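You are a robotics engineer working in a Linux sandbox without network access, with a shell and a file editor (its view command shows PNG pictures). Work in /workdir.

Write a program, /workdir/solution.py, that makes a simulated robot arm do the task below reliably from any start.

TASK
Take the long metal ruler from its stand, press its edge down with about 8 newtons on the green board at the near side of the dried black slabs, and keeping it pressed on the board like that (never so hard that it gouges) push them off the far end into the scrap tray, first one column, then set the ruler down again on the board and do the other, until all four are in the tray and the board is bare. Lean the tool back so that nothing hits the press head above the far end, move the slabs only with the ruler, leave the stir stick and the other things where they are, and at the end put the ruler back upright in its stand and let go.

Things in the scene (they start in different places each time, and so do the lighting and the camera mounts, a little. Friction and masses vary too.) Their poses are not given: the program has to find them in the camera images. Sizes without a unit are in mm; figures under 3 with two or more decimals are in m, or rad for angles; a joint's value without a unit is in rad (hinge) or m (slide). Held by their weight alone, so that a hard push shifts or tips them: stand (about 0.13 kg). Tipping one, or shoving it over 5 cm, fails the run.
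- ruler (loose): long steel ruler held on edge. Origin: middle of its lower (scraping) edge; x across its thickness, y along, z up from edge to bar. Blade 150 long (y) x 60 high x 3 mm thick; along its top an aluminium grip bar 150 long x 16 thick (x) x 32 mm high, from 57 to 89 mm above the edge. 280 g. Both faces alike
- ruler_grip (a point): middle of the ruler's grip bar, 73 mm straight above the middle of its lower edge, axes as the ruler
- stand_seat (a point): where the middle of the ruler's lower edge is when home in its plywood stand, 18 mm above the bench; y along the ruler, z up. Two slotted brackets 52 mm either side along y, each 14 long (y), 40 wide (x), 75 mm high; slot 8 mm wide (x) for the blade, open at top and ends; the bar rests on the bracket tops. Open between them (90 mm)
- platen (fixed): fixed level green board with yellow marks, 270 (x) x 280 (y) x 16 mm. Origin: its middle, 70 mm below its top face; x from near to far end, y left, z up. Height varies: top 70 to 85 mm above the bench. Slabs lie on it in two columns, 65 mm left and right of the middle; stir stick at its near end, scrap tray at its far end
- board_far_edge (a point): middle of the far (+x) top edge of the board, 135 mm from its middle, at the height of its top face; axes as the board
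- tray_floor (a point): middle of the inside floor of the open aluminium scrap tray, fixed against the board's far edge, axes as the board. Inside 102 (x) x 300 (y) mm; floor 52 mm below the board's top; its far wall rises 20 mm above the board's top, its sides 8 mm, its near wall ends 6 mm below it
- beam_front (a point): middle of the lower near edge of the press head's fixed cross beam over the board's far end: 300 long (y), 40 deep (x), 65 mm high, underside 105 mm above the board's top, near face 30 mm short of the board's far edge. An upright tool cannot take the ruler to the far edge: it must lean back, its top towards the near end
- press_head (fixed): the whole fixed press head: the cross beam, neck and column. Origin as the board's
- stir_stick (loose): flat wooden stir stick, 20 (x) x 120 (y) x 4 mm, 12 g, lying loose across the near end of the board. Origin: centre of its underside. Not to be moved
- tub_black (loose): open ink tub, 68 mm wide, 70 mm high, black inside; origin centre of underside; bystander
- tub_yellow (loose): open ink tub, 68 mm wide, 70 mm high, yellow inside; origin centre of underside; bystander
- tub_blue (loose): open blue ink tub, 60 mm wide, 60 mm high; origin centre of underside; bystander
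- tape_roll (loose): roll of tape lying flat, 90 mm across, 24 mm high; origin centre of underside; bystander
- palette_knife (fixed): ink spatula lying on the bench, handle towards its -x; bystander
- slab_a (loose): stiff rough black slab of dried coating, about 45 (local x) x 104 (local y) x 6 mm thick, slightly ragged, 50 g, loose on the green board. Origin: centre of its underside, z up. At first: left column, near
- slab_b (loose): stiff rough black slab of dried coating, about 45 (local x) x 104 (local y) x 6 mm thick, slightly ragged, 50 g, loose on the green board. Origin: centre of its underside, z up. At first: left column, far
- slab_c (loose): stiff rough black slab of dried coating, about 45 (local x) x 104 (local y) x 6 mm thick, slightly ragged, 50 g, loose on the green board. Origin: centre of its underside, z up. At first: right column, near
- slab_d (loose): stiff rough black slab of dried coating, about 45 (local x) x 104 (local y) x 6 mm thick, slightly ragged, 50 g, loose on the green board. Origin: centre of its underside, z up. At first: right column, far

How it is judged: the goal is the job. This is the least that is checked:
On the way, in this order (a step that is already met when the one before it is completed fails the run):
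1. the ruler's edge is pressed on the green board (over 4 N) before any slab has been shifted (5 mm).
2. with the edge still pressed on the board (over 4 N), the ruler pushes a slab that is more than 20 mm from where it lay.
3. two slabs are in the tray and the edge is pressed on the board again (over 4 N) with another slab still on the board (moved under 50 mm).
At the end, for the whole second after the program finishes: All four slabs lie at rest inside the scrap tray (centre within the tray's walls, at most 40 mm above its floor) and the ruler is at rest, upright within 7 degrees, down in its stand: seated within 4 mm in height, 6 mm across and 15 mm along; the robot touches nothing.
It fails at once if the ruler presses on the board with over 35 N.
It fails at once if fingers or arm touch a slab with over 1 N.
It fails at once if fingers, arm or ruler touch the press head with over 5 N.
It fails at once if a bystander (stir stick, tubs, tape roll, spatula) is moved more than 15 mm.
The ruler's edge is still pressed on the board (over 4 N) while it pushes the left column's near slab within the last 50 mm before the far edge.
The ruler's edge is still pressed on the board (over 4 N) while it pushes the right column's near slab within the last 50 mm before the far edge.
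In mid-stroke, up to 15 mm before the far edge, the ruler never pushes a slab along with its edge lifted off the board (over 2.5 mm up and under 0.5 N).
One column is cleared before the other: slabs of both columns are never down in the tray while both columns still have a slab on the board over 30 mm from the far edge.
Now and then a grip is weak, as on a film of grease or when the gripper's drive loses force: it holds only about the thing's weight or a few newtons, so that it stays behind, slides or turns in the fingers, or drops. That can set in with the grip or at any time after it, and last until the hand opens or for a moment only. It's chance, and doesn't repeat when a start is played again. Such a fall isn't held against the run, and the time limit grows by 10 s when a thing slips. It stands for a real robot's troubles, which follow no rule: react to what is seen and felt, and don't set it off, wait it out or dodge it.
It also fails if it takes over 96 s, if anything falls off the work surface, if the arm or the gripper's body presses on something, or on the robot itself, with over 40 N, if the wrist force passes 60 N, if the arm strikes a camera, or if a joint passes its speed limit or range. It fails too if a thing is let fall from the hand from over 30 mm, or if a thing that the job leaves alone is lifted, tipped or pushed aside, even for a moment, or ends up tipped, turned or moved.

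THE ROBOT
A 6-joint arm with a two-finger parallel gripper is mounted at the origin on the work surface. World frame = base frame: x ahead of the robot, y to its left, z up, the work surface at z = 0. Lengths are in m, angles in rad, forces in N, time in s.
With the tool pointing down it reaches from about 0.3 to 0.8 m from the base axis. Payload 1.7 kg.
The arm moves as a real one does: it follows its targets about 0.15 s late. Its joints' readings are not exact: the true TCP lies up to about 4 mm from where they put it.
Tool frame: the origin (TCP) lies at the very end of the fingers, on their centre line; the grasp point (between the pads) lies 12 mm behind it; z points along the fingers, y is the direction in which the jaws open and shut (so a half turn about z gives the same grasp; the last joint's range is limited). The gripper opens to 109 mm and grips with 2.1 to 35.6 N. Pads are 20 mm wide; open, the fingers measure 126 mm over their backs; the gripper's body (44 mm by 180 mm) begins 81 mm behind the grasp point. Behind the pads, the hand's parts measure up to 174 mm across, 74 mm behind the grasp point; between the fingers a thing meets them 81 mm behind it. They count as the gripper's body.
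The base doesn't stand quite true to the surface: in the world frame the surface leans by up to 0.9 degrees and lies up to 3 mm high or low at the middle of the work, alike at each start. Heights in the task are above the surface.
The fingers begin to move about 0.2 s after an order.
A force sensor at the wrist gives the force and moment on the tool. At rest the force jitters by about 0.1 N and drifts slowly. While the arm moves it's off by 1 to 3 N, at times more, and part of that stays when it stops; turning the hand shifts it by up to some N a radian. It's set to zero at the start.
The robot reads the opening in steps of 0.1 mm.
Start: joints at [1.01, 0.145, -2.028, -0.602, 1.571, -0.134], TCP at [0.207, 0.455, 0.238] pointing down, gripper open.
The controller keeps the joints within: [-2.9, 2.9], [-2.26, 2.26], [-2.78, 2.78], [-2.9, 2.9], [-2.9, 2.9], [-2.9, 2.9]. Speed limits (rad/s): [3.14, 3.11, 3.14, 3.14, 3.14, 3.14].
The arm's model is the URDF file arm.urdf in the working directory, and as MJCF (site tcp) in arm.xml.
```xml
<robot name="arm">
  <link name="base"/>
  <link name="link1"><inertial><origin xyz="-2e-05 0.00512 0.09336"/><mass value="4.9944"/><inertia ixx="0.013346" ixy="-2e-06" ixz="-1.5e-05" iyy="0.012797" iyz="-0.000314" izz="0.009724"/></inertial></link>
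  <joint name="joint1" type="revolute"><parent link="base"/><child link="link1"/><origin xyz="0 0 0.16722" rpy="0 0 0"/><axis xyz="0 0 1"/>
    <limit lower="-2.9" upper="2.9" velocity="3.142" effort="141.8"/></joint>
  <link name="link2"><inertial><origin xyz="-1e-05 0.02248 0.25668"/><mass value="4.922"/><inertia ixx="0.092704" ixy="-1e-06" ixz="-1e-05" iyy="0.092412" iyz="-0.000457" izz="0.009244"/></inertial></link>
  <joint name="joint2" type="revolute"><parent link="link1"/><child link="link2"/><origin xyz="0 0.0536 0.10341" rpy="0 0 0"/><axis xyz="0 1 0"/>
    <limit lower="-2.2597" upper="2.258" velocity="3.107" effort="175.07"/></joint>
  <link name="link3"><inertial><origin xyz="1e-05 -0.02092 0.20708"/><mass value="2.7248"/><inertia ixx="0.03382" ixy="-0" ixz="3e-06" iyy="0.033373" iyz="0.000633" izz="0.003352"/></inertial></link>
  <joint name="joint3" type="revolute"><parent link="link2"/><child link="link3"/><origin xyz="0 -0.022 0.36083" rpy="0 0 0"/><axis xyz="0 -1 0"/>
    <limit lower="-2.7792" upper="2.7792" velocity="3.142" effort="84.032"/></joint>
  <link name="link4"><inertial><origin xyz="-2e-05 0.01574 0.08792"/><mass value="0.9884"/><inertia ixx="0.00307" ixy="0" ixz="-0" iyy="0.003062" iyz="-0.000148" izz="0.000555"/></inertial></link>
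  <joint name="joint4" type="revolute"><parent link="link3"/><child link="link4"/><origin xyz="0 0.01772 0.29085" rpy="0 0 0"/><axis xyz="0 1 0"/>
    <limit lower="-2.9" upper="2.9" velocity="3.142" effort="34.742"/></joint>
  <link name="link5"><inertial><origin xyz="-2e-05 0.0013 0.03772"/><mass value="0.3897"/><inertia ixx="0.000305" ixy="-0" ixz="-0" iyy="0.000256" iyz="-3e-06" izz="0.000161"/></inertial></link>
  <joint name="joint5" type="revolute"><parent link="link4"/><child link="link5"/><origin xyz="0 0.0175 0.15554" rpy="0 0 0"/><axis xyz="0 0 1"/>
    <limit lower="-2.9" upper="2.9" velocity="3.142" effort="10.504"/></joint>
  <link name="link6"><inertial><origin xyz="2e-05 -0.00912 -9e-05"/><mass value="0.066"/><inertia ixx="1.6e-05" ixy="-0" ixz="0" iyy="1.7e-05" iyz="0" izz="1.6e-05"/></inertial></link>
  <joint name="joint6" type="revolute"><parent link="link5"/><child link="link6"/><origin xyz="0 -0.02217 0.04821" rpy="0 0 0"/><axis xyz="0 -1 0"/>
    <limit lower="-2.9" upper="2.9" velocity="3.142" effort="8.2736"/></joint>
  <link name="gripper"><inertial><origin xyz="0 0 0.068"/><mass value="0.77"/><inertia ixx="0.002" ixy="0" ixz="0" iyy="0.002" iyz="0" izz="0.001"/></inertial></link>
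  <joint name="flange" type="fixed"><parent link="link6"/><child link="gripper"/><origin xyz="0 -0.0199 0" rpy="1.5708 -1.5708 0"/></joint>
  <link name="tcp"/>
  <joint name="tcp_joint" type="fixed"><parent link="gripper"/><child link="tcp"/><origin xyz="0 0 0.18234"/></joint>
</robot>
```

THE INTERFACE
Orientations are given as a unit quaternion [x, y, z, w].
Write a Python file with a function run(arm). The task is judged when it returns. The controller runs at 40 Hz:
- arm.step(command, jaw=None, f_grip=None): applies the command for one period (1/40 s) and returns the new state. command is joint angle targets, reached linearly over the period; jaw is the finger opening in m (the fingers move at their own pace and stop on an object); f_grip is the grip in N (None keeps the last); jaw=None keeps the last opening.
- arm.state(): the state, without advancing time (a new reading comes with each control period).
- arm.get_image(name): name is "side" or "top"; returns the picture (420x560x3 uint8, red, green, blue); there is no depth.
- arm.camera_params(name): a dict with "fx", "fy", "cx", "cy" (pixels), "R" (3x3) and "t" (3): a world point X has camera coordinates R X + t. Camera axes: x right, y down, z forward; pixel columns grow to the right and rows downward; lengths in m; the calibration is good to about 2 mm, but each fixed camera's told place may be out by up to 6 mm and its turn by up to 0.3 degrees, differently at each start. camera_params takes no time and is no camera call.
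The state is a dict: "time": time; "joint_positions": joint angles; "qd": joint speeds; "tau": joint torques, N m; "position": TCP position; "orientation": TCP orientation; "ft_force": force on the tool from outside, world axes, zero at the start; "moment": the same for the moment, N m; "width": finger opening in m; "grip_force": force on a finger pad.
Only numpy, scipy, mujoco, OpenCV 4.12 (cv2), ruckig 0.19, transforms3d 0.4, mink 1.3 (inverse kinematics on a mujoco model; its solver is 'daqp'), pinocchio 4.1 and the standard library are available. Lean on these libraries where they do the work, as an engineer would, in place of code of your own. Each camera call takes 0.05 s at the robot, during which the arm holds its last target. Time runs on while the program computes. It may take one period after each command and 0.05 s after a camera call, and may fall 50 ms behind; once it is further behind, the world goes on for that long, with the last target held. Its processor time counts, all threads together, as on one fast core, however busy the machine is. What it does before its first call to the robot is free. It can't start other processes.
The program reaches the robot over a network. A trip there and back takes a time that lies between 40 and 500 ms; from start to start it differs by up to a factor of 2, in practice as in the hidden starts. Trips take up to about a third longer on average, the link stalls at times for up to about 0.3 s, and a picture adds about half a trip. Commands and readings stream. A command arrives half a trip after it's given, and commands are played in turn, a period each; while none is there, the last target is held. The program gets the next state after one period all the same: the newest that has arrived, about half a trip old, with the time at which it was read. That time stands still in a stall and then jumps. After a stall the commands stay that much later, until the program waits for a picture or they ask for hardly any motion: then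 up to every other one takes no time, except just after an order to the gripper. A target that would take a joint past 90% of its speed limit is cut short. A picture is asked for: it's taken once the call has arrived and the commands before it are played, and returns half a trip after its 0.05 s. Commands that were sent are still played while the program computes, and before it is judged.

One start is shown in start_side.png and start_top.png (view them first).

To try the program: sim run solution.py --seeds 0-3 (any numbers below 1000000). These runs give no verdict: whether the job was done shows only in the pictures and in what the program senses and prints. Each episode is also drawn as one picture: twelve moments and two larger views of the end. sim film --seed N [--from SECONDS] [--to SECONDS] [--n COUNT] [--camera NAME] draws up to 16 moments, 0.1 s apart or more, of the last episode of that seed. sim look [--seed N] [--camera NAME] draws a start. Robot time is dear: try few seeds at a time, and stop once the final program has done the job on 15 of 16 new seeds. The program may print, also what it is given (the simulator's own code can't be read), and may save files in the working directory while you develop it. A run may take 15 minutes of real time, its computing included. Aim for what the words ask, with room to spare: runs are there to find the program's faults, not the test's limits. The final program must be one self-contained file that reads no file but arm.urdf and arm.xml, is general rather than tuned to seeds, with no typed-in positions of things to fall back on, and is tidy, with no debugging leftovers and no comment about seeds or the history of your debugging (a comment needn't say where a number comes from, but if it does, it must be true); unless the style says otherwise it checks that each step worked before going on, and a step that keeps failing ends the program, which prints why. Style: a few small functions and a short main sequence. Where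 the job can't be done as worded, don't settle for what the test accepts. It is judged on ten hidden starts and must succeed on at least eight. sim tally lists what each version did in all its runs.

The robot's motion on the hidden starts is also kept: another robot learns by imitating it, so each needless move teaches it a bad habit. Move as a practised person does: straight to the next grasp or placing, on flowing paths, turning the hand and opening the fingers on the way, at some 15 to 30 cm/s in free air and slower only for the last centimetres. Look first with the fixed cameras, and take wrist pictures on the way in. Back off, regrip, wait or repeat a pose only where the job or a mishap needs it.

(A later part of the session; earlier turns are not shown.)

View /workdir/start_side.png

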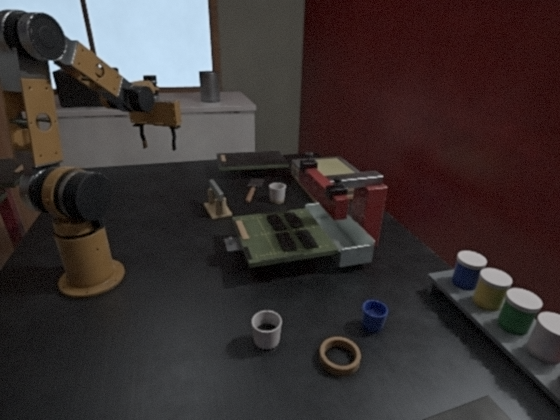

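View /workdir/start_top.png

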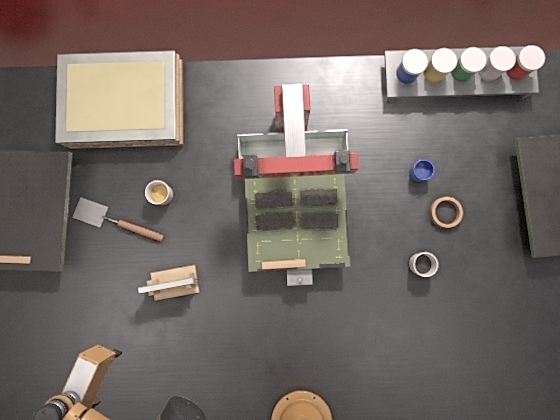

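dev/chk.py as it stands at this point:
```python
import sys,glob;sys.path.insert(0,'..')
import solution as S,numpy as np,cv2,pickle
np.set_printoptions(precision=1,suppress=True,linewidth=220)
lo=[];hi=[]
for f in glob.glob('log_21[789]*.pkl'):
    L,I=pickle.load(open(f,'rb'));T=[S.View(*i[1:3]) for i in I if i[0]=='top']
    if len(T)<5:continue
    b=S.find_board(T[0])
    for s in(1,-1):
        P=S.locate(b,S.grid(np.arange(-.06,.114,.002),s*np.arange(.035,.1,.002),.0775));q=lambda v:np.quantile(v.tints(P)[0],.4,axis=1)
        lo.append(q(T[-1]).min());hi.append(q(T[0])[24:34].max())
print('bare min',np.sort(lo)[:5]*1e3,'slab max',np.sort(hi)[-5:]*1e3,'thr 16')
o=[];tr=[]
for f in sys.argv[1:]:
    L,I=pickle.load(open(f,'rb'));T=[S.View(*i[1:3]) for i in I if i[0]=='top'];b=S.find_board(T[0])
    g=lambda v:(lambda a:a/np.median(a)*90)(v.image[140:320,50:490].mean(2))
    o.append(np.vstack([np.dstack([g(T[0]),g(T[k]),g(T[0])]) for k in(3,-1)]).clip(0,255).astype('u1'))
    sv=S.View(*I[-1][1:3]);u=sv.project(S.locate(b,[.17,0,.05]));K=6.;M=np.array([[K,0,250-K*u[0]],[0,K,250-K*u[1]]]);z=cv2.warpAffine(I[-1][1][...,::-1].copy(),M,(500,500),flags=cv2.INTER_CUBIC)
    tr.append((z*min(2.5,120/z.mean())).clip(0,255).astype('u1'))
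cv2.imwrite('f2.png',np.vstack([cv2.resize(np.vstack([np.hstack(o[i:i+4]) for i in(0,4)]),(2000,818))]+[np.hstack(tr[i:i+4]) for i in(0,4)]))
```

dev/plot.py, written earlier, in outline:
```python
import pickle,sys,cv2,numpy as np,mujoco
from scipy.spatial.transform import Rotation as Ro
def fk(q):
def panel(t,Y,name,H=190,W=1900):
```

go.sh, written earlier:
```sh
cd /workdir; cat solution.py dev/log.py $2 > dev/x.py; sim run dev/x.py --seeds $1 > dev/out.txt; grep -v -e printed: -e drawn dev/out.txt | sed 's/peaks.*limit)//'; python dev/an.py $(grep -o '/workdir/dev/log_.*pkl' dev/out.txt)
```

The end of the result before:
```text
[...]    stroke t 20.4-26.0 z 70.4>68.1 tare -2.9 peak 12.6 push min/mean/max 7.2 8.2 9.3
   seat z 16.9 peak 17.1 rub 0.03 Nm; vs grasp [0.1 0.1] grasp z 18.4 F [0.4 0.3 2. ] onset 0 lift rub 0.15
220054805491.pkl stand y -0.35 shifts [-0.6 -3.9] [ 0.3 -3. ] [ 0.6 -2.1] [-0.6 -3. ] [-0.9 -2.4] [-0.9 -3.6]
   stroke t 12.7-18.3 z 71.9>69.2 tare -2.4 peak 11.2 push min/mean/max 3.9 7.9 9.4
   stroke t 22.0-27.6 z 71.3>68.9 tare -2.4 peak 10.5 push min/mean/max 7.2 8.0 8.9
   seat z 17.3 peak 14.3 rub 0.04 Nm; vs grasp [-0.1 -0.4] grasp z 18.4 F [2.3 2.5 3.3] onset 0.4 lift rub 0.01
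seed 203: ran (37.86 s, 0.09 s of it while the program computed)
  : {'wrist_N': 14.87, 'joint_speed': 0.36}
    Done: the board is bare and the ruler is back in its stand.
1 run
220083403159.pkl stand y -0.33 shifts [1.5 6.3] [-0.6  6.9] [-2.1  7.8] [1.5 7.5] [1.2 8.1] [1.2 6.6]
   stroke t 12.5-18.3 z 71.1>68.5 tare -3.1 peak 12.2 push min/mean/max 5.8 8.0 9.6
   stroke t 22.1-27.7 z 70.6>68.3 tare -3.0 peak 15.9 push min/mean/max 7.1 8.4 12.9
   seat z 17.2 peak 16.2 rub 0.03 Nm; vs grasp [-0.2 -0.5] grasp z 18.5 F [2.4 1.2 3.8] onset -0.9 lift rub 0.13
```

```bash
cd /workdir; md5sum solution.py; for r in 300-307 308-315; do sh dev/go.sh $r | grep -v -e home -e /workdir/dev/log; (cd dev; cp out.txt out_$r.txt; cp f.png end_$r.png; python chk.py $(grep -o '/workdir/dev/log_.*pkl' out.txt) >/dev/null; cp f2.png chk_$r.png); done
```

View /workdir/dev/chk_300-307.png

View /workdir/dev/chk_308-315.png

```text
55cb79b18f32c37cefb01de94c692ee5  solution.py
seed 300: ran (34.59 s, 0.12 s of it while the program computed)
  : {'wrist_N': 10.58, 'joint_speed': 0.38}
    Done: the board is bare and the ruler is back in its stand.
seed 301: ran (36.94 s, 0.12 s of it while the program computed)
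  : {'wrist_N': 13.33, 'joint_speed': 0.32}
    Done: the board is bare and the ruler is back in its stand.
seed 302: ran (37.74 s, 0.12 s of it while the program computed)
  : {'wrist_N': 18.73, 'joint_speed': 0.36}
    Done: the board is bare and the ruler is back in its stand.
seed 303: ran (33.7 s, 0.12 s of it while the program computed)
  : {'wrist_N': 11.12, 'joint_speed': 0.37}
    Done: the board is bare and the ruler is back in its stand.
seed 304: ran (34.89 s, 0.1 s of it while the program computed)
  : {'wrist_N': 14.88, 'joint_speed': 0.43}
    Done: the board is bare and the ruler is back in its stand.
seed 305: ran (34.28 s, 0.08 s of it while the program computed)
  : {'wrist_N': 11.73, 'joint_speed': 0.36}
    Done: the board is bare and the ruler is back in its stand.
seed 306: ran (35.65 s, 0.12 s of it while the program computed)
  : {'wrist_N': 13.0, 'joint_speed': 0.39}
    Done: the board is bare and the ruler is back in its stand.
seed 307: ran (34.37 s, 0.12 s of it while the program computed)
  : {'wrist_N': 11.42, 'joint_speed': 0.38}
    Done: the board is bare and the ruler is back in its stand.
8 run
220188033914.pkl stand y 0.33 shifts [-2.4  2.4] [-2.4  1.5] [-1.5  1.5] [-2.7  2.4] [-2.7  1.8] [-2.7  2.1]
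   stroke t 10.0-15.5 z 75.5>72.9 tare -2.9 peak 10.9 push min/mean/max 6.4 8.0 9.2
   stroke t 19.1-24.6 z 75.2>72.8 tare -2.5 peak 11.6 push min/mean/max 7.0 7.9 9.1
   seat z 17.0 peak 11.9 rub 0.02 Nm; vs grasp [ 0.1 -0. ] grasp z 18.4 F [0.2 1.6 1.7] onset 0.0 lift rub 0.06
220189322081.pkl stand y -0.36 shifts [ 3.9 -9. ] [ 1.8 -6.9] [ 0.3 -6. ] [ 3.9 -8.7] [ 3.3 -7.2] [ 3.6 -8.1]
   stroke t 12.1-17.7 z 74.9>72.5 tare -2.8 peak 11.0 push min/mean/max 7.1 8.1 8.8
   stroke t 21.2-26.9 z 74.9>72.6 tare -2.7 peak 10.8 push min/mean/max 6.6 7.8 8.7
   seat z 16.8 peak 13.7 rub 0.02 Nm; vs grasp [-0.  -0.1] grasp z 18.4 F [2.5 0.4 1.9] onset -0.0 lift rub 0.12
220189089886.pkl stand y -0.36 shifts [12.   0.3] [ 6.  -0.9] [ 5.1 -1.2] [8.1 1.2] [7.8 0.9] [7.8 0. ]
   stroke t 11.5-17.2 z 84.8>82.1 tare -3.0 peak 11.4 push min/mean/max 6.8 8.1 9.0
   stroke t 20.4-26.3 z 84.5>82.1 tare -2.4 peak 12.8 push min/mean/max 6.8 7.8 10.3
   seat z 15.7 peak 19.4 rub 0.01 Nm; vs grasp [ 1.6 -0.4] grasp z 18.4 F [3.9 1.7 4.3] onset -3.3 lift rub 0.13
220187749232.pkl stand y 0.34 shifts [4.2 1.5] [3.3 1.5] [3.  1.2] [4.2 1.2] [3.9 0. ] [3.9 0.9]
   stroke t 9.3-14.8 z 81.9>79.3 tare -1.4 peak 10.4 push min/mean/max 5.6 7.9 9.1
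   stroke t 18.1-23.7 z 81.7>79.3 tare -1.8 peak 10.5 push min/mean/max 7.1 8.1 9.2
   seat z 17.1 peak 12.9 rub 0.01 Nm; vs grasp [-0.1  0.4] grasp z 18.3 F [2.  0.5 1.6] onset 0.4 lift rub 0.04
220210374997.pkl stand y 0.34 shifts [0.  6.3] [0.3 5.7] [0.6 5.1] [0.  5.7] [-0.3  5.1] [-0.3  5.7]
   stroke t 10.1-15.7 z 75.5>72.9 tare -2.8 peak 10.5 push min/mean/max 5.2 8.0 9.3
   stroke t 19.2-24.9 z 75.1>72.7 tare -3.0 peak 12.9 push min/mean/max 7.2 8.0 9.3
   seat z 16.9 peak 14.4 rub 0.01 Nm; vs grasp [-0.   0.3] grasp z 18.4 F [0.9 2.1 2.4] onset 0.0 lift rub 0.15
220209260146.pkl stand y 0.34 shifts [1.5 8.7] [0.9 7.2] [1.8 6.6] [1.5 8.1] [0.9 7.5] [1.2 8.1]
   stroke t 9.7-15.3 z 76.2>73.6 tare -2.6 peak 11.3 push min/mean/max 5.7 8.1 9.7
   stroke t 18.8-24.4 z 75.7>73.4 tare -2.5 peak 11.6 push min/mean/max 7.5 8.1 8.8
   seat z 16.9 peak 12.6 rub 0.02 Nm; vs grasp [0.  0.3] grasp z 18.4 F [0.7 0.4 0.8] onset -0.4 lift rub 0.14
220211417484.pkl stand y 0.34 shifts [0.3 3. ] [2.1 3.6] [2.4 3.9] [0.3 2.7] [-0.3  1.8] [0.  2.7]
   stroke t 10.3-15.9 z 72.6>69.9 tare -3.1 peak 11.0 push min/mean/max 5.6 7.9 9.8
   stroke t 20.1-25.7 z 71.8>69.4 tare -2.9 peak 15.0 push min/mean/max 6.9 8.0 11.0
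   seat z 16.9 peak 14.1 rub 0.01 Nm; vs grasp [0.1 0.1] grasp z 18.3 F [3.  1.8 2.7] onset 1.1 lift rub 0.03
220210594227.pkl stand y 0.37 shifts [0.9 8.1] [1.2 8.4] [1.8 8.1] [1.5 6.9] [1.2 6.3] [0.3 7.5]
   stroke t 9.4-15.2 z 79.4>76.8 tare -2.9 peak 11.4 push min/mean/max 6.2 7.9 9.0
   stroke t 18.7-24.2 z 78.6>76.4 tare -3.1 peak 10.1 push min/mean/max 7.4 8.1 8.8
   seat z 17.1 peak 12.5 rub 0.02 Nm; vs grasp [-0.2  0.6] grasp z 18.3 F [2.2 0.4 0.7] onset 0.9 lift rub 0.03
seed 308: ran (46.88 s, 0.19 s of it while the program computed)
  : {'wrist_N': 11.86, 'joint_speed': 0.58}
    The ruler slips in the fingers: gripping it afresh.
    Done: the board is bare and the ruler is back in its stand.
seed 309: ran (35.64 s, 0.12 s of it while the program computed)
  : {'wrist_N': 13.48, 'joint_speed': 0.45}
    Done: the board is bare and the ruler is back in its stand.
seed 310: ran (33.56 s, 0.17 s of it while the program computed)
  : {'wrist_N': 10.7, 'joint_speed': 0.39}
    Done: the board is bare and the ruler is back in its stand.
seed 311: ran (34.05 s, 0.17 s of it while the program computed)
  : {'wrist_N': 11.38, 'joint_speed': 0.41}
    Done: the board is bare and the ruler is back in its stand.
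seed 312: ran (34.75 s, 0.1 s of it while the program computed)
  : {'wrist_N': 11.31, 'joint_speed': 0.35}
    Done: the board is bare and the ruler is back in its stand.
seed 313: ran (36.97 s, 0.11 s of it while the program computed)
  : {'wrist_N': 17.18, 'joint_speed': 0.41}
    Done: the board is bare and the ruler is back in its stand.
seed 314: ran (33.73 s, 0.17 s of it while the program computed)
  : {'wrist_N': 14.73, 'joint_speed': 0.35}
    Done: the board is bare and the ruler is back in its stand.
seed 315: ran (36.95 s, 0.12 s of it while the program computed)
  : {'wrist_N': 11.81, 'joint_speed': 0.35}
    Done: the board is bare and the ruler is back in its stand.
8 run
220256483910.pkl stand y -0.34 shifts [-0.3  2.1] [-2.1  1.5] [-1.5  1.8] [-1.8  1.5] [-0.3  2.4] [-0.6  3.3] [-0.6  2.7]
   short t 11.2 z 82.3 peak 8.0
   stroke t 21.9-27.5 z 81.9>78.1 tare -2.6 peak 10.2 push min/mean/max 3.0 7.3 8.9
   stroke t 31.0-36.5 z 80.0>78.2 tare -2.8 peak 10.5 push min/mean/max 6.9 8.0 9.0
   seat z 14.9 peak 13.0 rub 0.01 Nm; vs grasp [ 0.  -0.2] grasp z 18.4 F [2.5 0.7 3.9] onset 1.3 lift rub 0.03
220243837450.pkl stand y -0.34 shifts [ 9.  -3.3] [ 8.1 -2.7] [ 7.2 -1.8] [ 9.  -3.3] [ 8.7 -2.4] [ 9.  -3.3]
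   stroke t 11.1-16.6 z 85.0>82.3 tare -3.0 peak 11.7 push min/mean/max 6.7 7.9 9.7
   stroke t 20.0-25.5 z 84.7>82.3 tare -2.7 peak 14.0 push min/mean/max 6.9 8.2 11.4
   seat z 17.3 peak 12.4 rub 0.13 Nm; vs grasp [0.1 0. ] grasp z 18.3 F [2.6 1.4 0.5] onset 1.3 lift rub 0.03
220242081121.pkl stand y 0.35 shifts [5.1 3.3] [5.1 2.1] [5.7 1.2] [5.1 3. ] [4.5 1.8] [4.8 2.7]
   stroke t 9.3-14.8 z 79.6>77.2 tare -2.6 peak 10.5 push min/mean/max 6.9 8.0 8.8
   stroke t 18.2-23.8 z 79.3>77.0 tare -2.7 peak 10.5 push min/mean/max 7.1 8.0 8.9
   seat z 17.1 peak 12.3 rub 0.03 Nm; vs grasp [-0.   0.1] grasp z 18.4 F [1.  0.5 1.8] onset -0.0 lift rub 0.12
220242928274.pkl stand y 0.36 shifts [3.3 4.8] [4.5 4.5] [5.4 3.9] [3.3 4.8] [3.  3.6] [3.  4.2]
   stroke t 9.5-15.0 z 79.4>76.8 tare -2.1 peak 10.6 push min/mean/max 5.5 7.6 8.5
   stroke t 18.5-24.1 z 78.8>76.6 tare -2.5 peak 10.6 push min/mean/max 6.9 8.0 8.7
   seat z 17.1 peak 13.5 rub 0.01 Nm; vs grasp [0.1 0. ] grasp z 18.3 F [2.  1.1 1.3] onset 0.4 lift rub 0.04
220266316515.pkl stand y 0.33 shifts [-8.7 -2.1] [-8.4 -2.4] [-7.2 -2.4] [-9. -3.] [-9.3 -3. ] [-9.3 -2.7]
   stroke t 10.0-15.6 z 77.8>75.4 tare -2.6 peak 9.4 push min/mean/max 6.7 7.6 8.7
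   stroke t 19.0-24.6 z 77.9>75.5 tare -2.3 peak 10.5 push min/mean/max 6.8 7.6 8.8
   seat z 17.0 peak 12.7 rub 0.02 Nm; vs grasp [0.  0.4] grasp z 18.4 F [2.2 0.5 4. ] onset -0.0 lift rub 0.64
220267420974.pkl stand y -0.33 shifts [3.6 8.7] [3.3 8.1] [2.1 9.3] [3.9 9. ] [ 4.2 10.2] [3.9 9.3]
   stroke t 11.5-17.1 z 81.8>79.0 tare -3.3 peak 10.6 push min/mean/max 6.4 8.0 9.7
   stroke t 20.6-26.2 z 81.3>78.8 tare -2.8 peak 14.5 push min/mean/max 7.0 8.0 10.7
   seat z 16.5 peak 17.1 rub 0.15 Nm; vs grasp [-0.1 -0.2] grasp z 18.3 F [3.  2.7 3.8] onset 1.9 lift rub 0.04
220265880632.pkl stand y 0.34 shifts [-2.1  0.6] [-0.6  0.6] [-0.3  1.2] [-1.8 -0.3] [-2.4 -0.6] [-2.7  0. ]
   stroke t 9.1-14.7 z 80.6>78.1 tare -2.7 peak 10.4 push min/mean/max 6.5 8.0 8.9
   stroke t 18.0-23.7 z 80.1>77.9 tare -2.5 peak 9.5 push min/mean/max 6.9 7.9 8.9
   seat z 17.1 peak 14.8 rub 0.02 Nm; vs grasp [-0.1  0.4] grasp z 18.4 F [2.1 1.2 4.3] onset 0.4 lift rub 0.05
220279619329.pkl stand y -0.33 shifts [-3.9 -3.6] [-4.2 -2.1] [-4.2 -1.5] [-3.6 -3.3] [-3.9 -2.4] [-4.2 -3. ]
   stroke t 12.2-17.9 z 74.5>71.8 tare -2.1 peak 9.3 push min/mean/max 5.1 7.8 8.9
   stroke t 21.4-26.8 z 74.2>71.9 tare -2.2 peak 10.2 push min/mean/max 7.2 7.9 8.6
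   seat z 17.4 peak 12.6 rub 0.01 Nm; vs grasp [-0.1 -0.1] grasp z 18.4 F [3.  1.3 3.5] onset 0.4 lift rub 0.04
```

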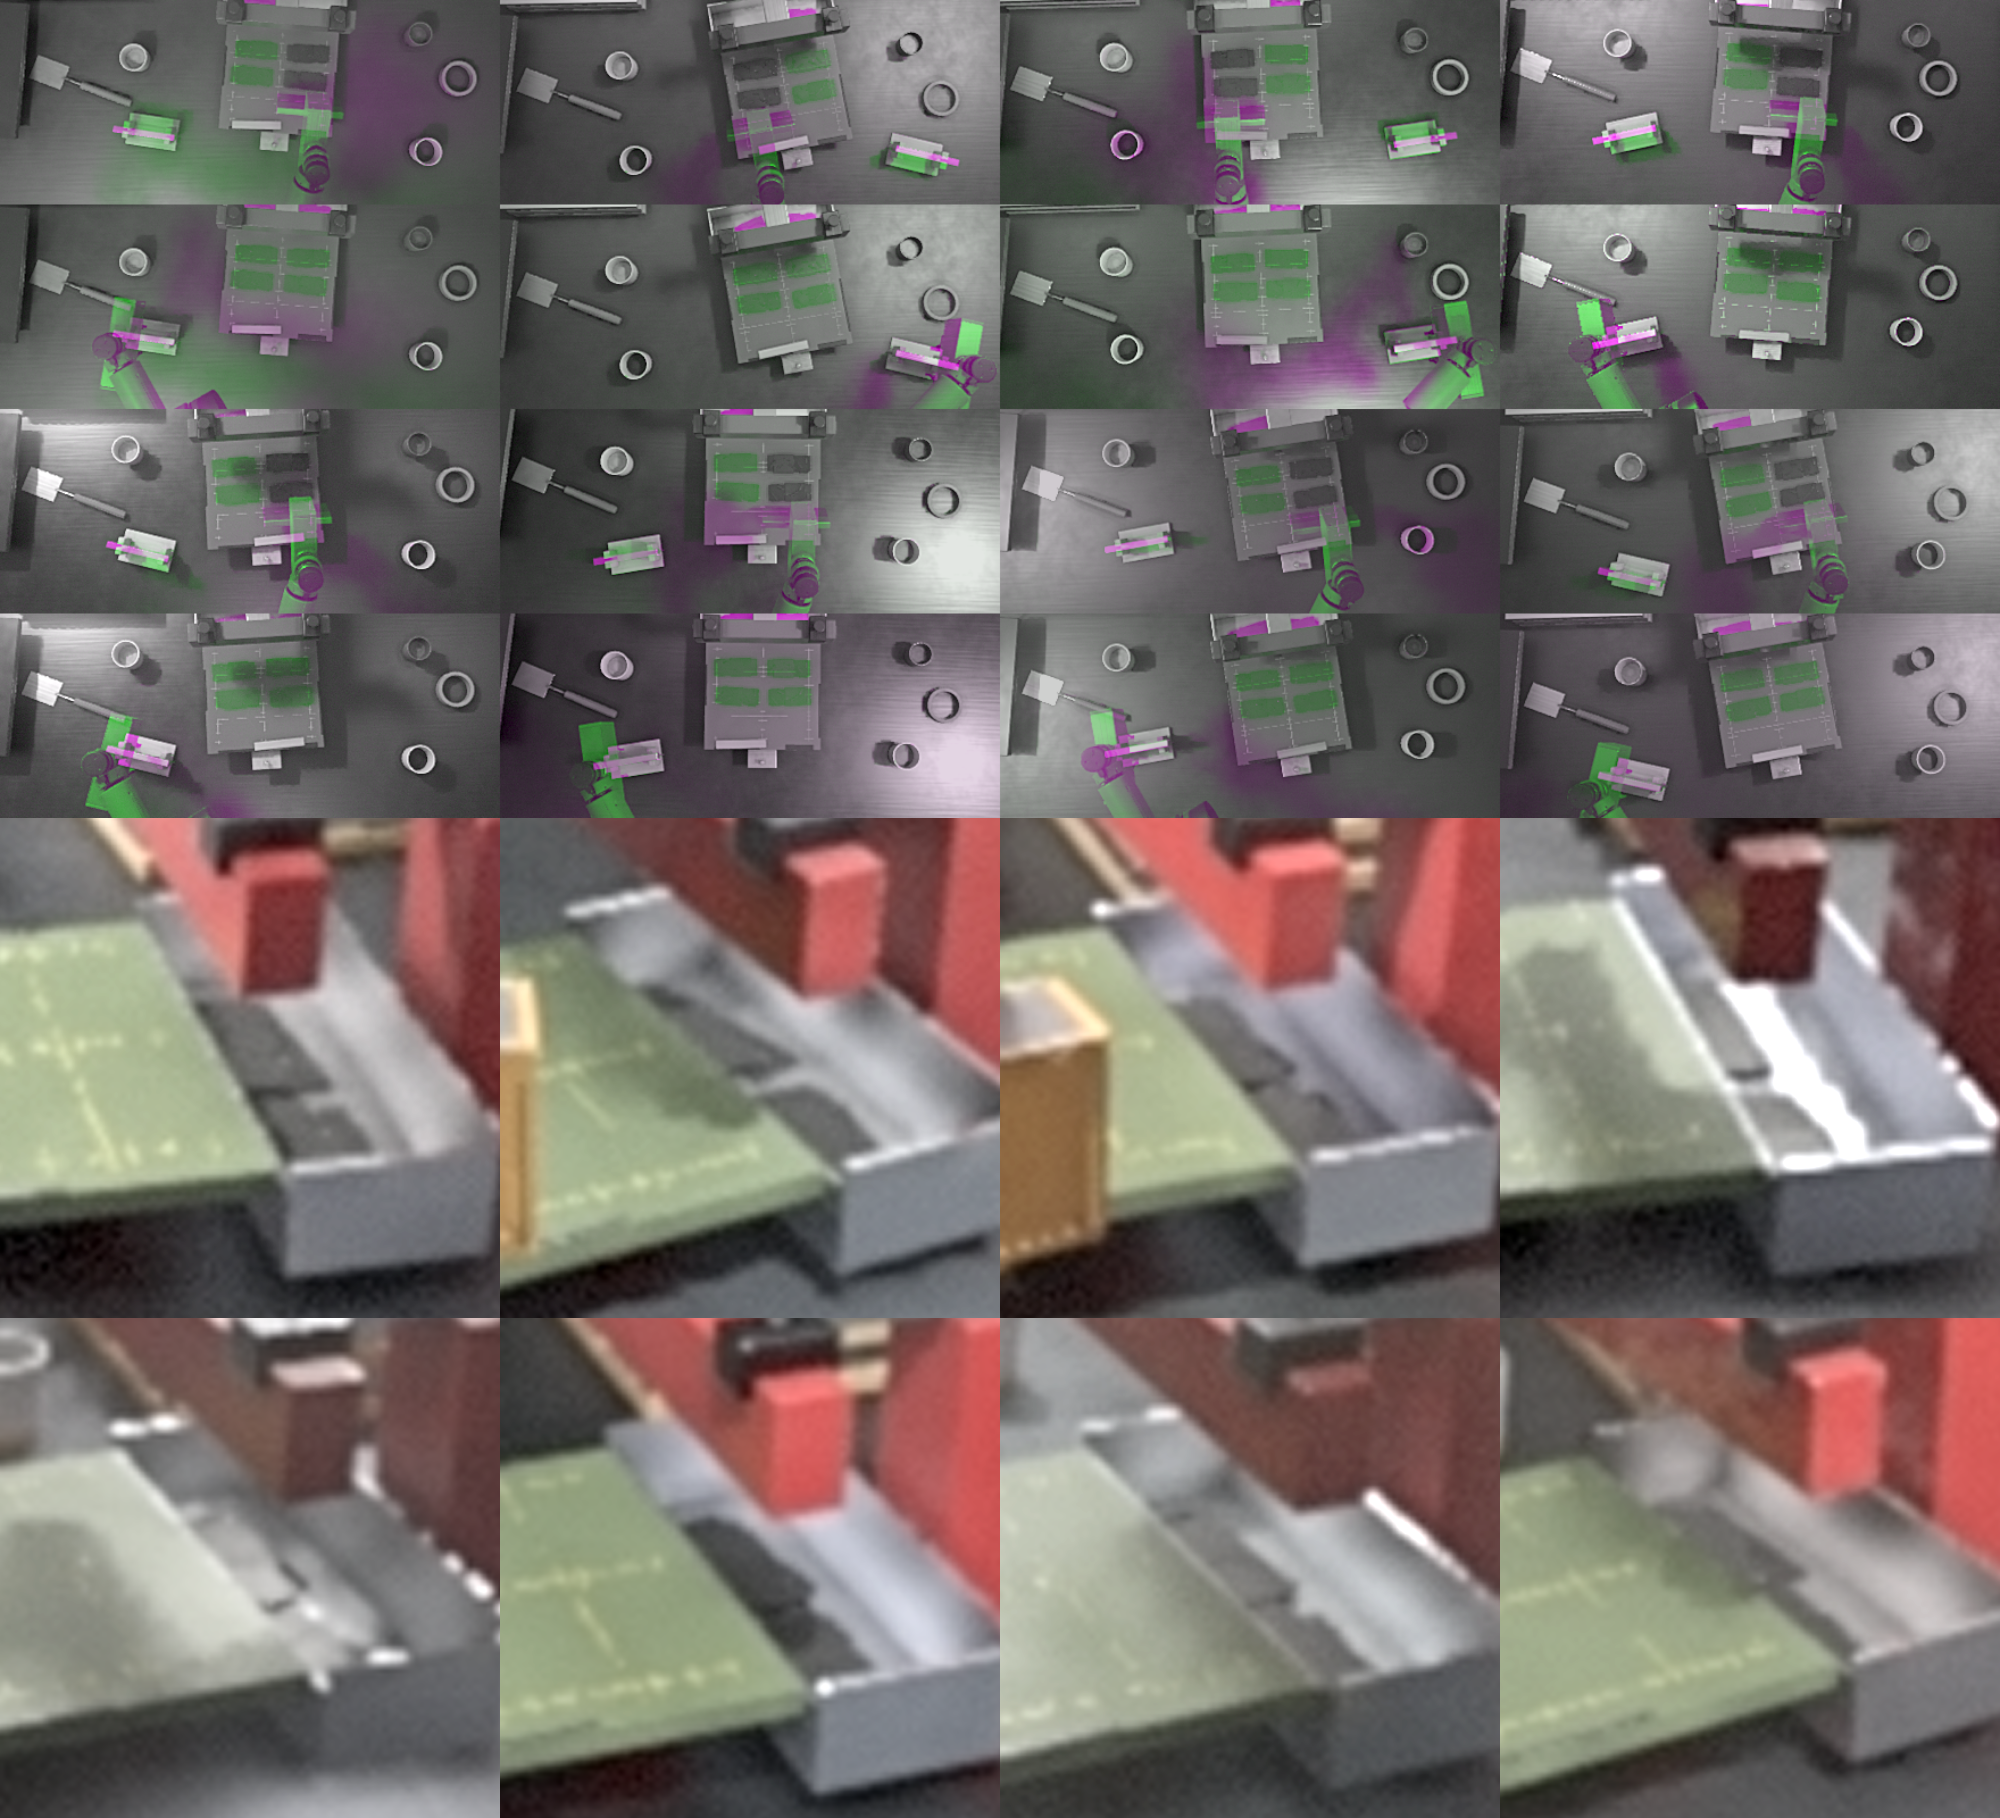

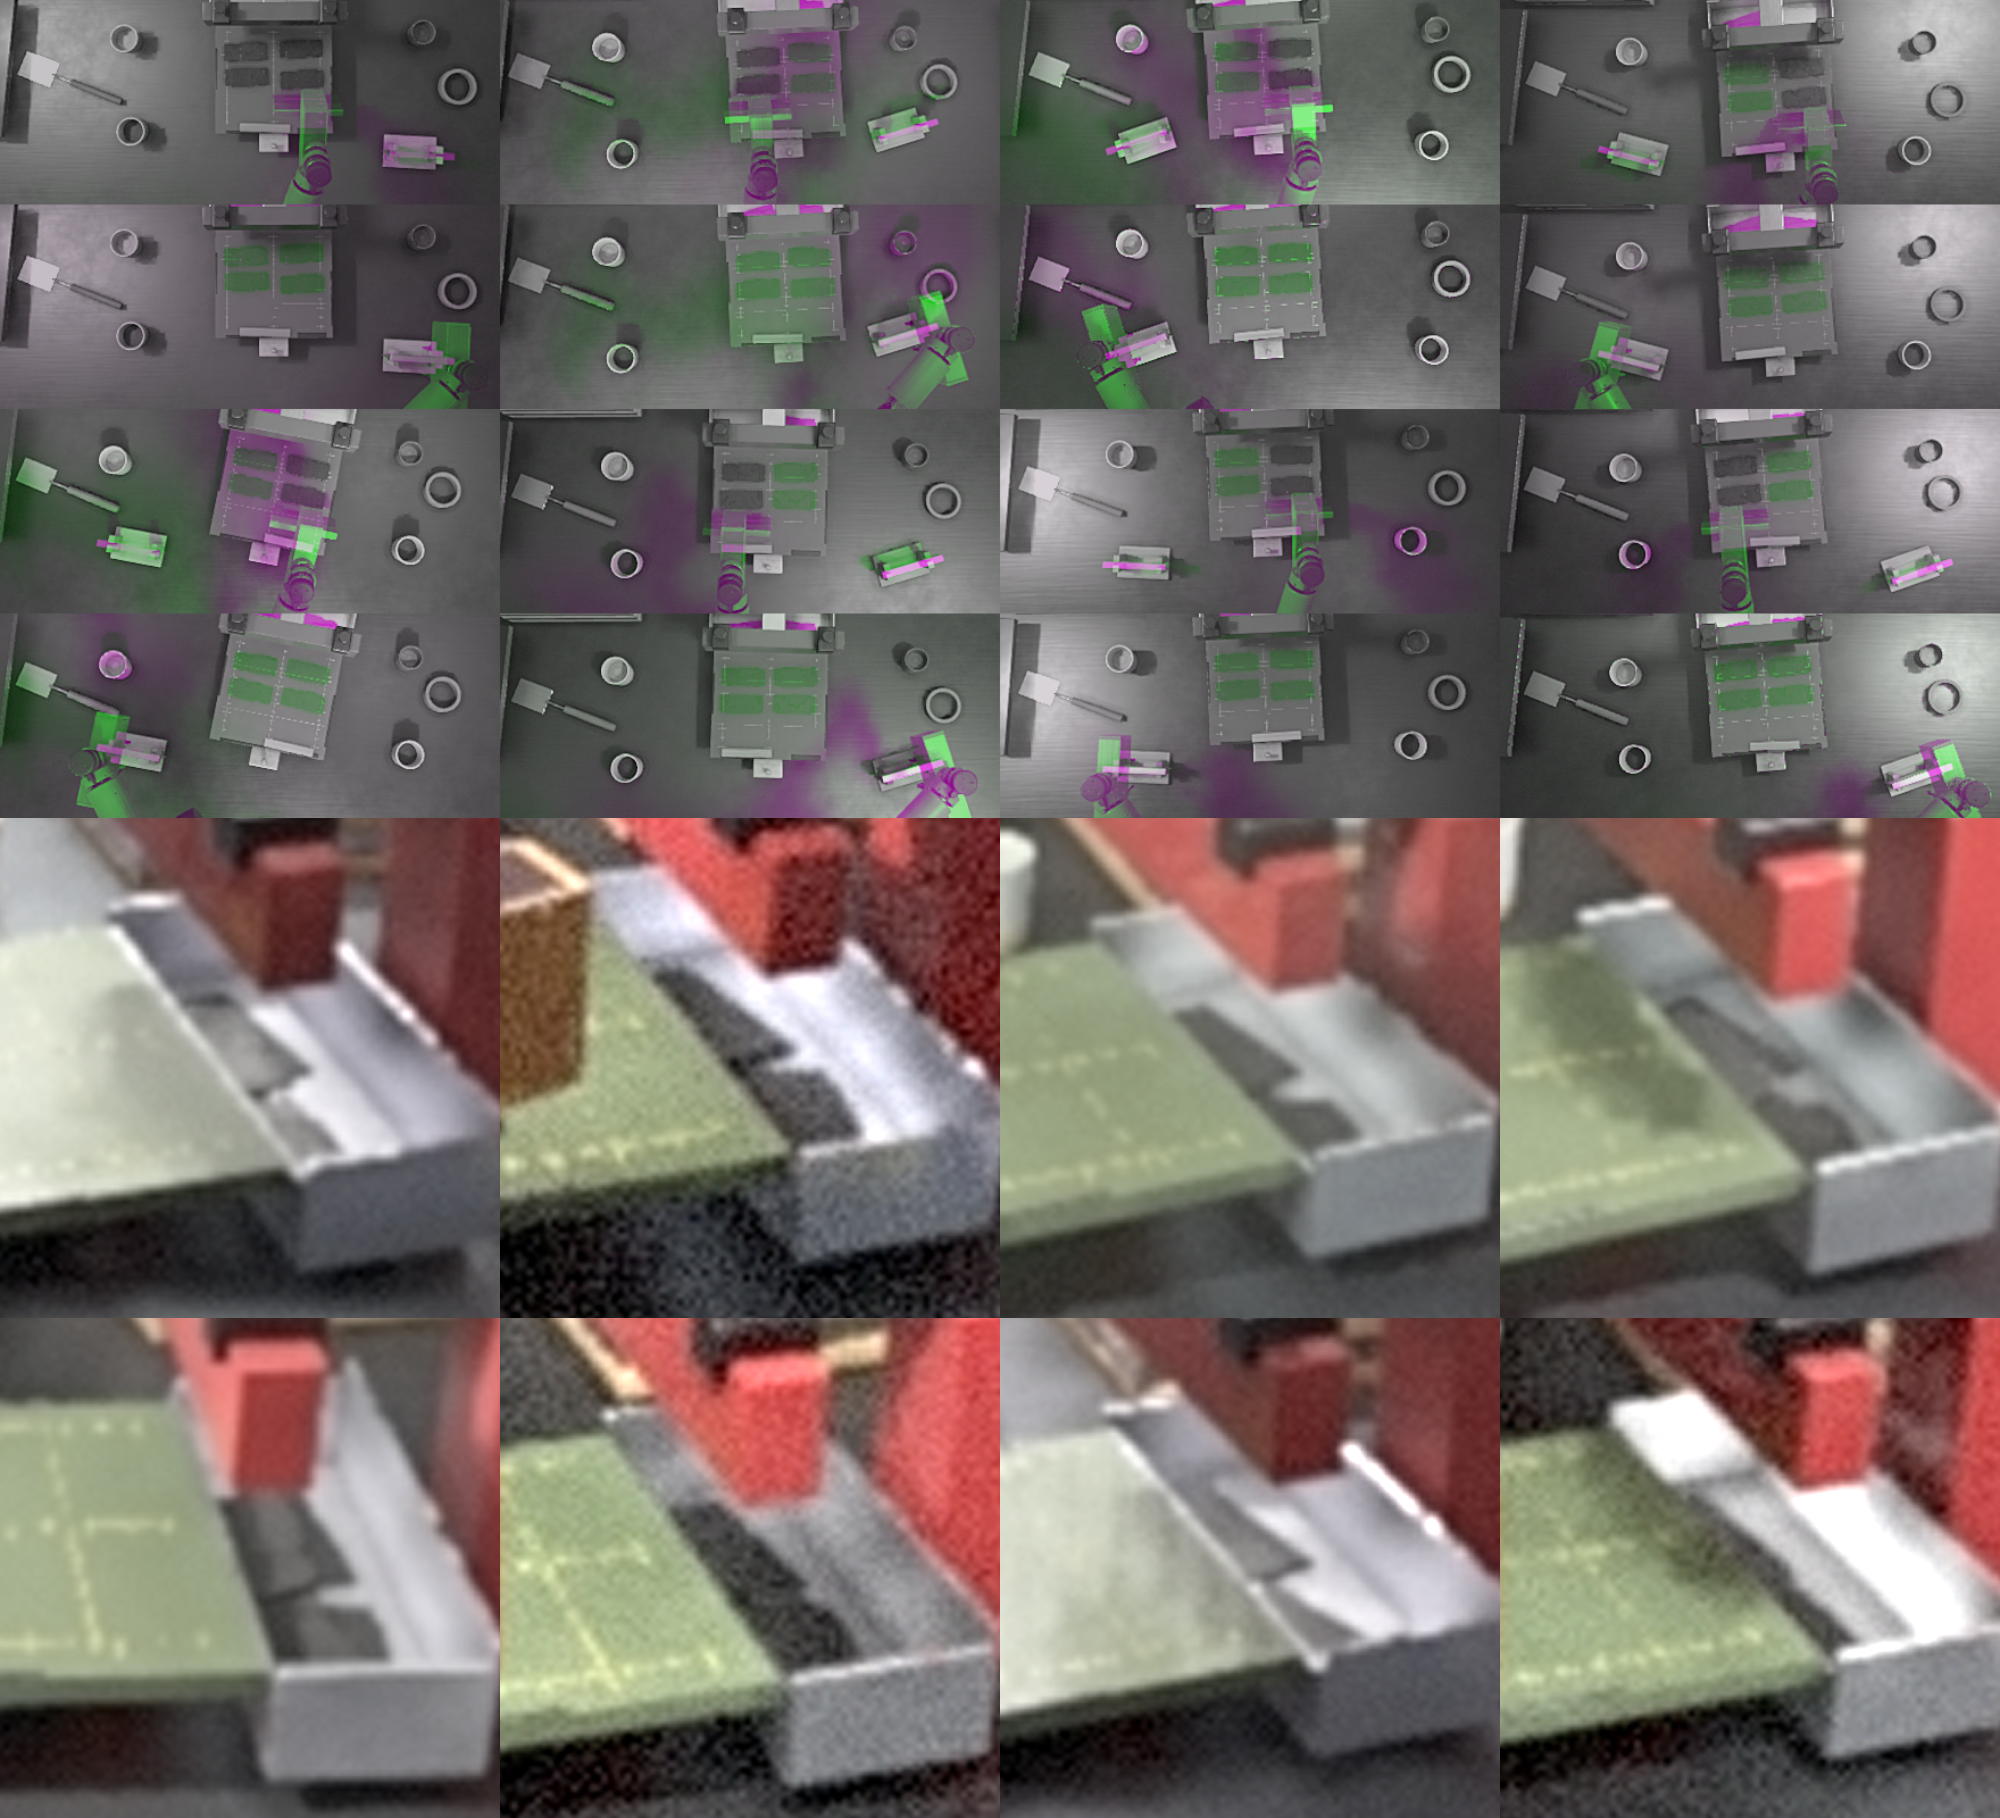

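```bash
cd /workdir/dev; python - <<'E'
from plot import *
A,I=load('log_220256483910.pkl');t=A['time'];k=(t>22.8)&(t<27.2);f=A['ft_force'][k,2]+2.6
print('under 4 N: %.2f s'%((f<4).sum()/40),'at',t[k][f<4][[0,-1]],'min grip',A['grip_force'][k].min());print(f[::8].round(1));print(((A['e'][k,0]-A['e'][k,0].max())*1e3)[::8].round())
E
cd ..; md5sum solution.py; grep -n -i -E "seed|pickle|debug|/workdir" solution.py; sim tally | tail -15; rm -rf __pycache__
```

```text
under 4 N: 0.07 s at [26.1083 26.1583] min grip 25.073610842227936
[9.5 8.4 7.4 7.9 7.9 7.5 7.3 7.7 7.6 7.3 7.4 7.3 8.3 7.6 8.1 8.4 7.6 5.2
 5.7 6.5 7.  8.1]
[-170. -166. -159. -152. -143. -134. -124. -116. -106.  -98.  -89.  -80.
  -71.  -61.  -52.  -43.  -34.  -26.  -17.  -11.   -5.   -2.]
55cb79b18f32c37cefb01de94c692ee5  solution.py
version 1, dev/cap.py: 16 runs, on seeds 0-15; peak wrist force 0 N, highest fall 0 mm, largest shift of a thing to be left alone 0 mm
version 2, dev/x.py: 2 runs, on seeds 1-2; peak wrist force 10 N, highest fall 10 mm, largest shift of a thing to be left alone 0 mm
version 3, dev/x.py: 4 runs, on seeds 2-5; peak wrist force 17 N, highest fall 13 mm, largest shift of a thing to be left alone 0 mm
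version 4, dev/x.py: 4 runs, on seeds 6-9; peak wrist force 14 N, highest fall 13 mm, largest shift of a thing to be left alone 0 mm
version 5, dev/x.py: 6 runs, on seeds 10-15; peak wrist force 16 N, highest fall 15 mm, largest shift of a thing to be left alone 0 mm
version 6, dev/x.py: 6 runs, on seeds 16-21; peak wrist force 16 N, highest fall 13 mm, largest shift of a thing to be left alone 0 mm
version 7, dev/x.py: 3 runs, on seeds 19-21; peak wrist force 13 N, highest fall 12 mm, largest shift of a thing to be left alone 0 mm
version 8, dev/x.py: 3 runs, on seeds 22-24; peak wrist force 15 N, highest fall 46 mm, largest shift of a thing to be left alone 0 mm
version 9, dev/x.py: 2 runs, on seeds 22-23; peak wrist force 16 N, highest fall 14 mm, largest shift of a thing to be left alone 0 mm
version 10, dev/x.py: 8 runs, on seeds 100-107; peak wrist force 16 N, highest fall 14 mm, largest shift of a thing to be left alone 0 mm
version 11, dev/x.py: 8 runs, on seeds 200-207; peak wrist force 16 N, highest fall 13 mm, largest shift of a thing to be left alone 0 mm
version 12, dev/x.py: 19 runs, on seeds 22-23,203,300-315; peak wrist force 19 N, highest fall 14 mm, largest shift of a thing to be left alone 0 mm
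The program as it stands hasn't run.
```

```bash
cd /workdir; sim run solution.py --seeds 400-400 | tee dev/last.txt; cp $(grep -o '/workdir/pics/.*png' dev/last.txt) dev/last.png; sim tally | tail -2
```

View /workdir/dev/last.png

```text
seed 400: ran (35.87 s, 0.1 s of it while the program computed)
  peaks (forces smoothed over 0.04 s; joint_speed as a share of its limit): {'wrist_N': 12.64, 'joint_speed': 0.42}
  printed:
    Done: the board is bare and the ruler is back in its stand.
seed 400 drawn, picture: /workdir/pics/film_82_400.png
1 run
version 12, dev/x.py: 19 runs, on seeds 22-23,203,300-315; peak wrist force 19 N, highest fall 14 mm, largest shift of a thing to be left alone 0 mm
version 13, solution.py as it stands: 1 runs, on seeds 400; peak wrist force 13 N, highest fall 14 mm, largest shift of a thing to be left alone 0 mm
```

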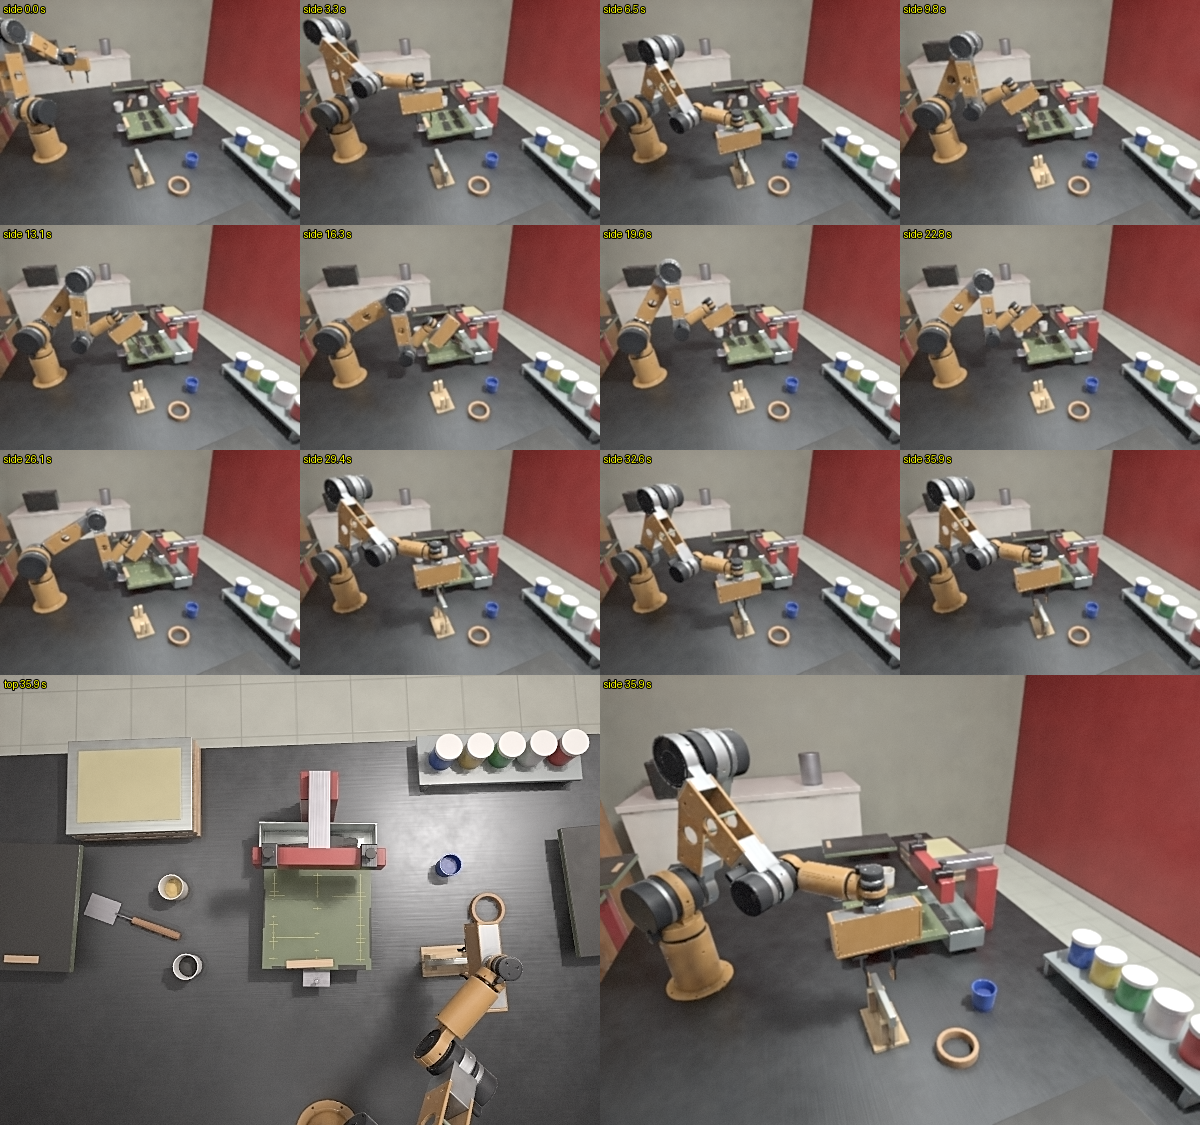

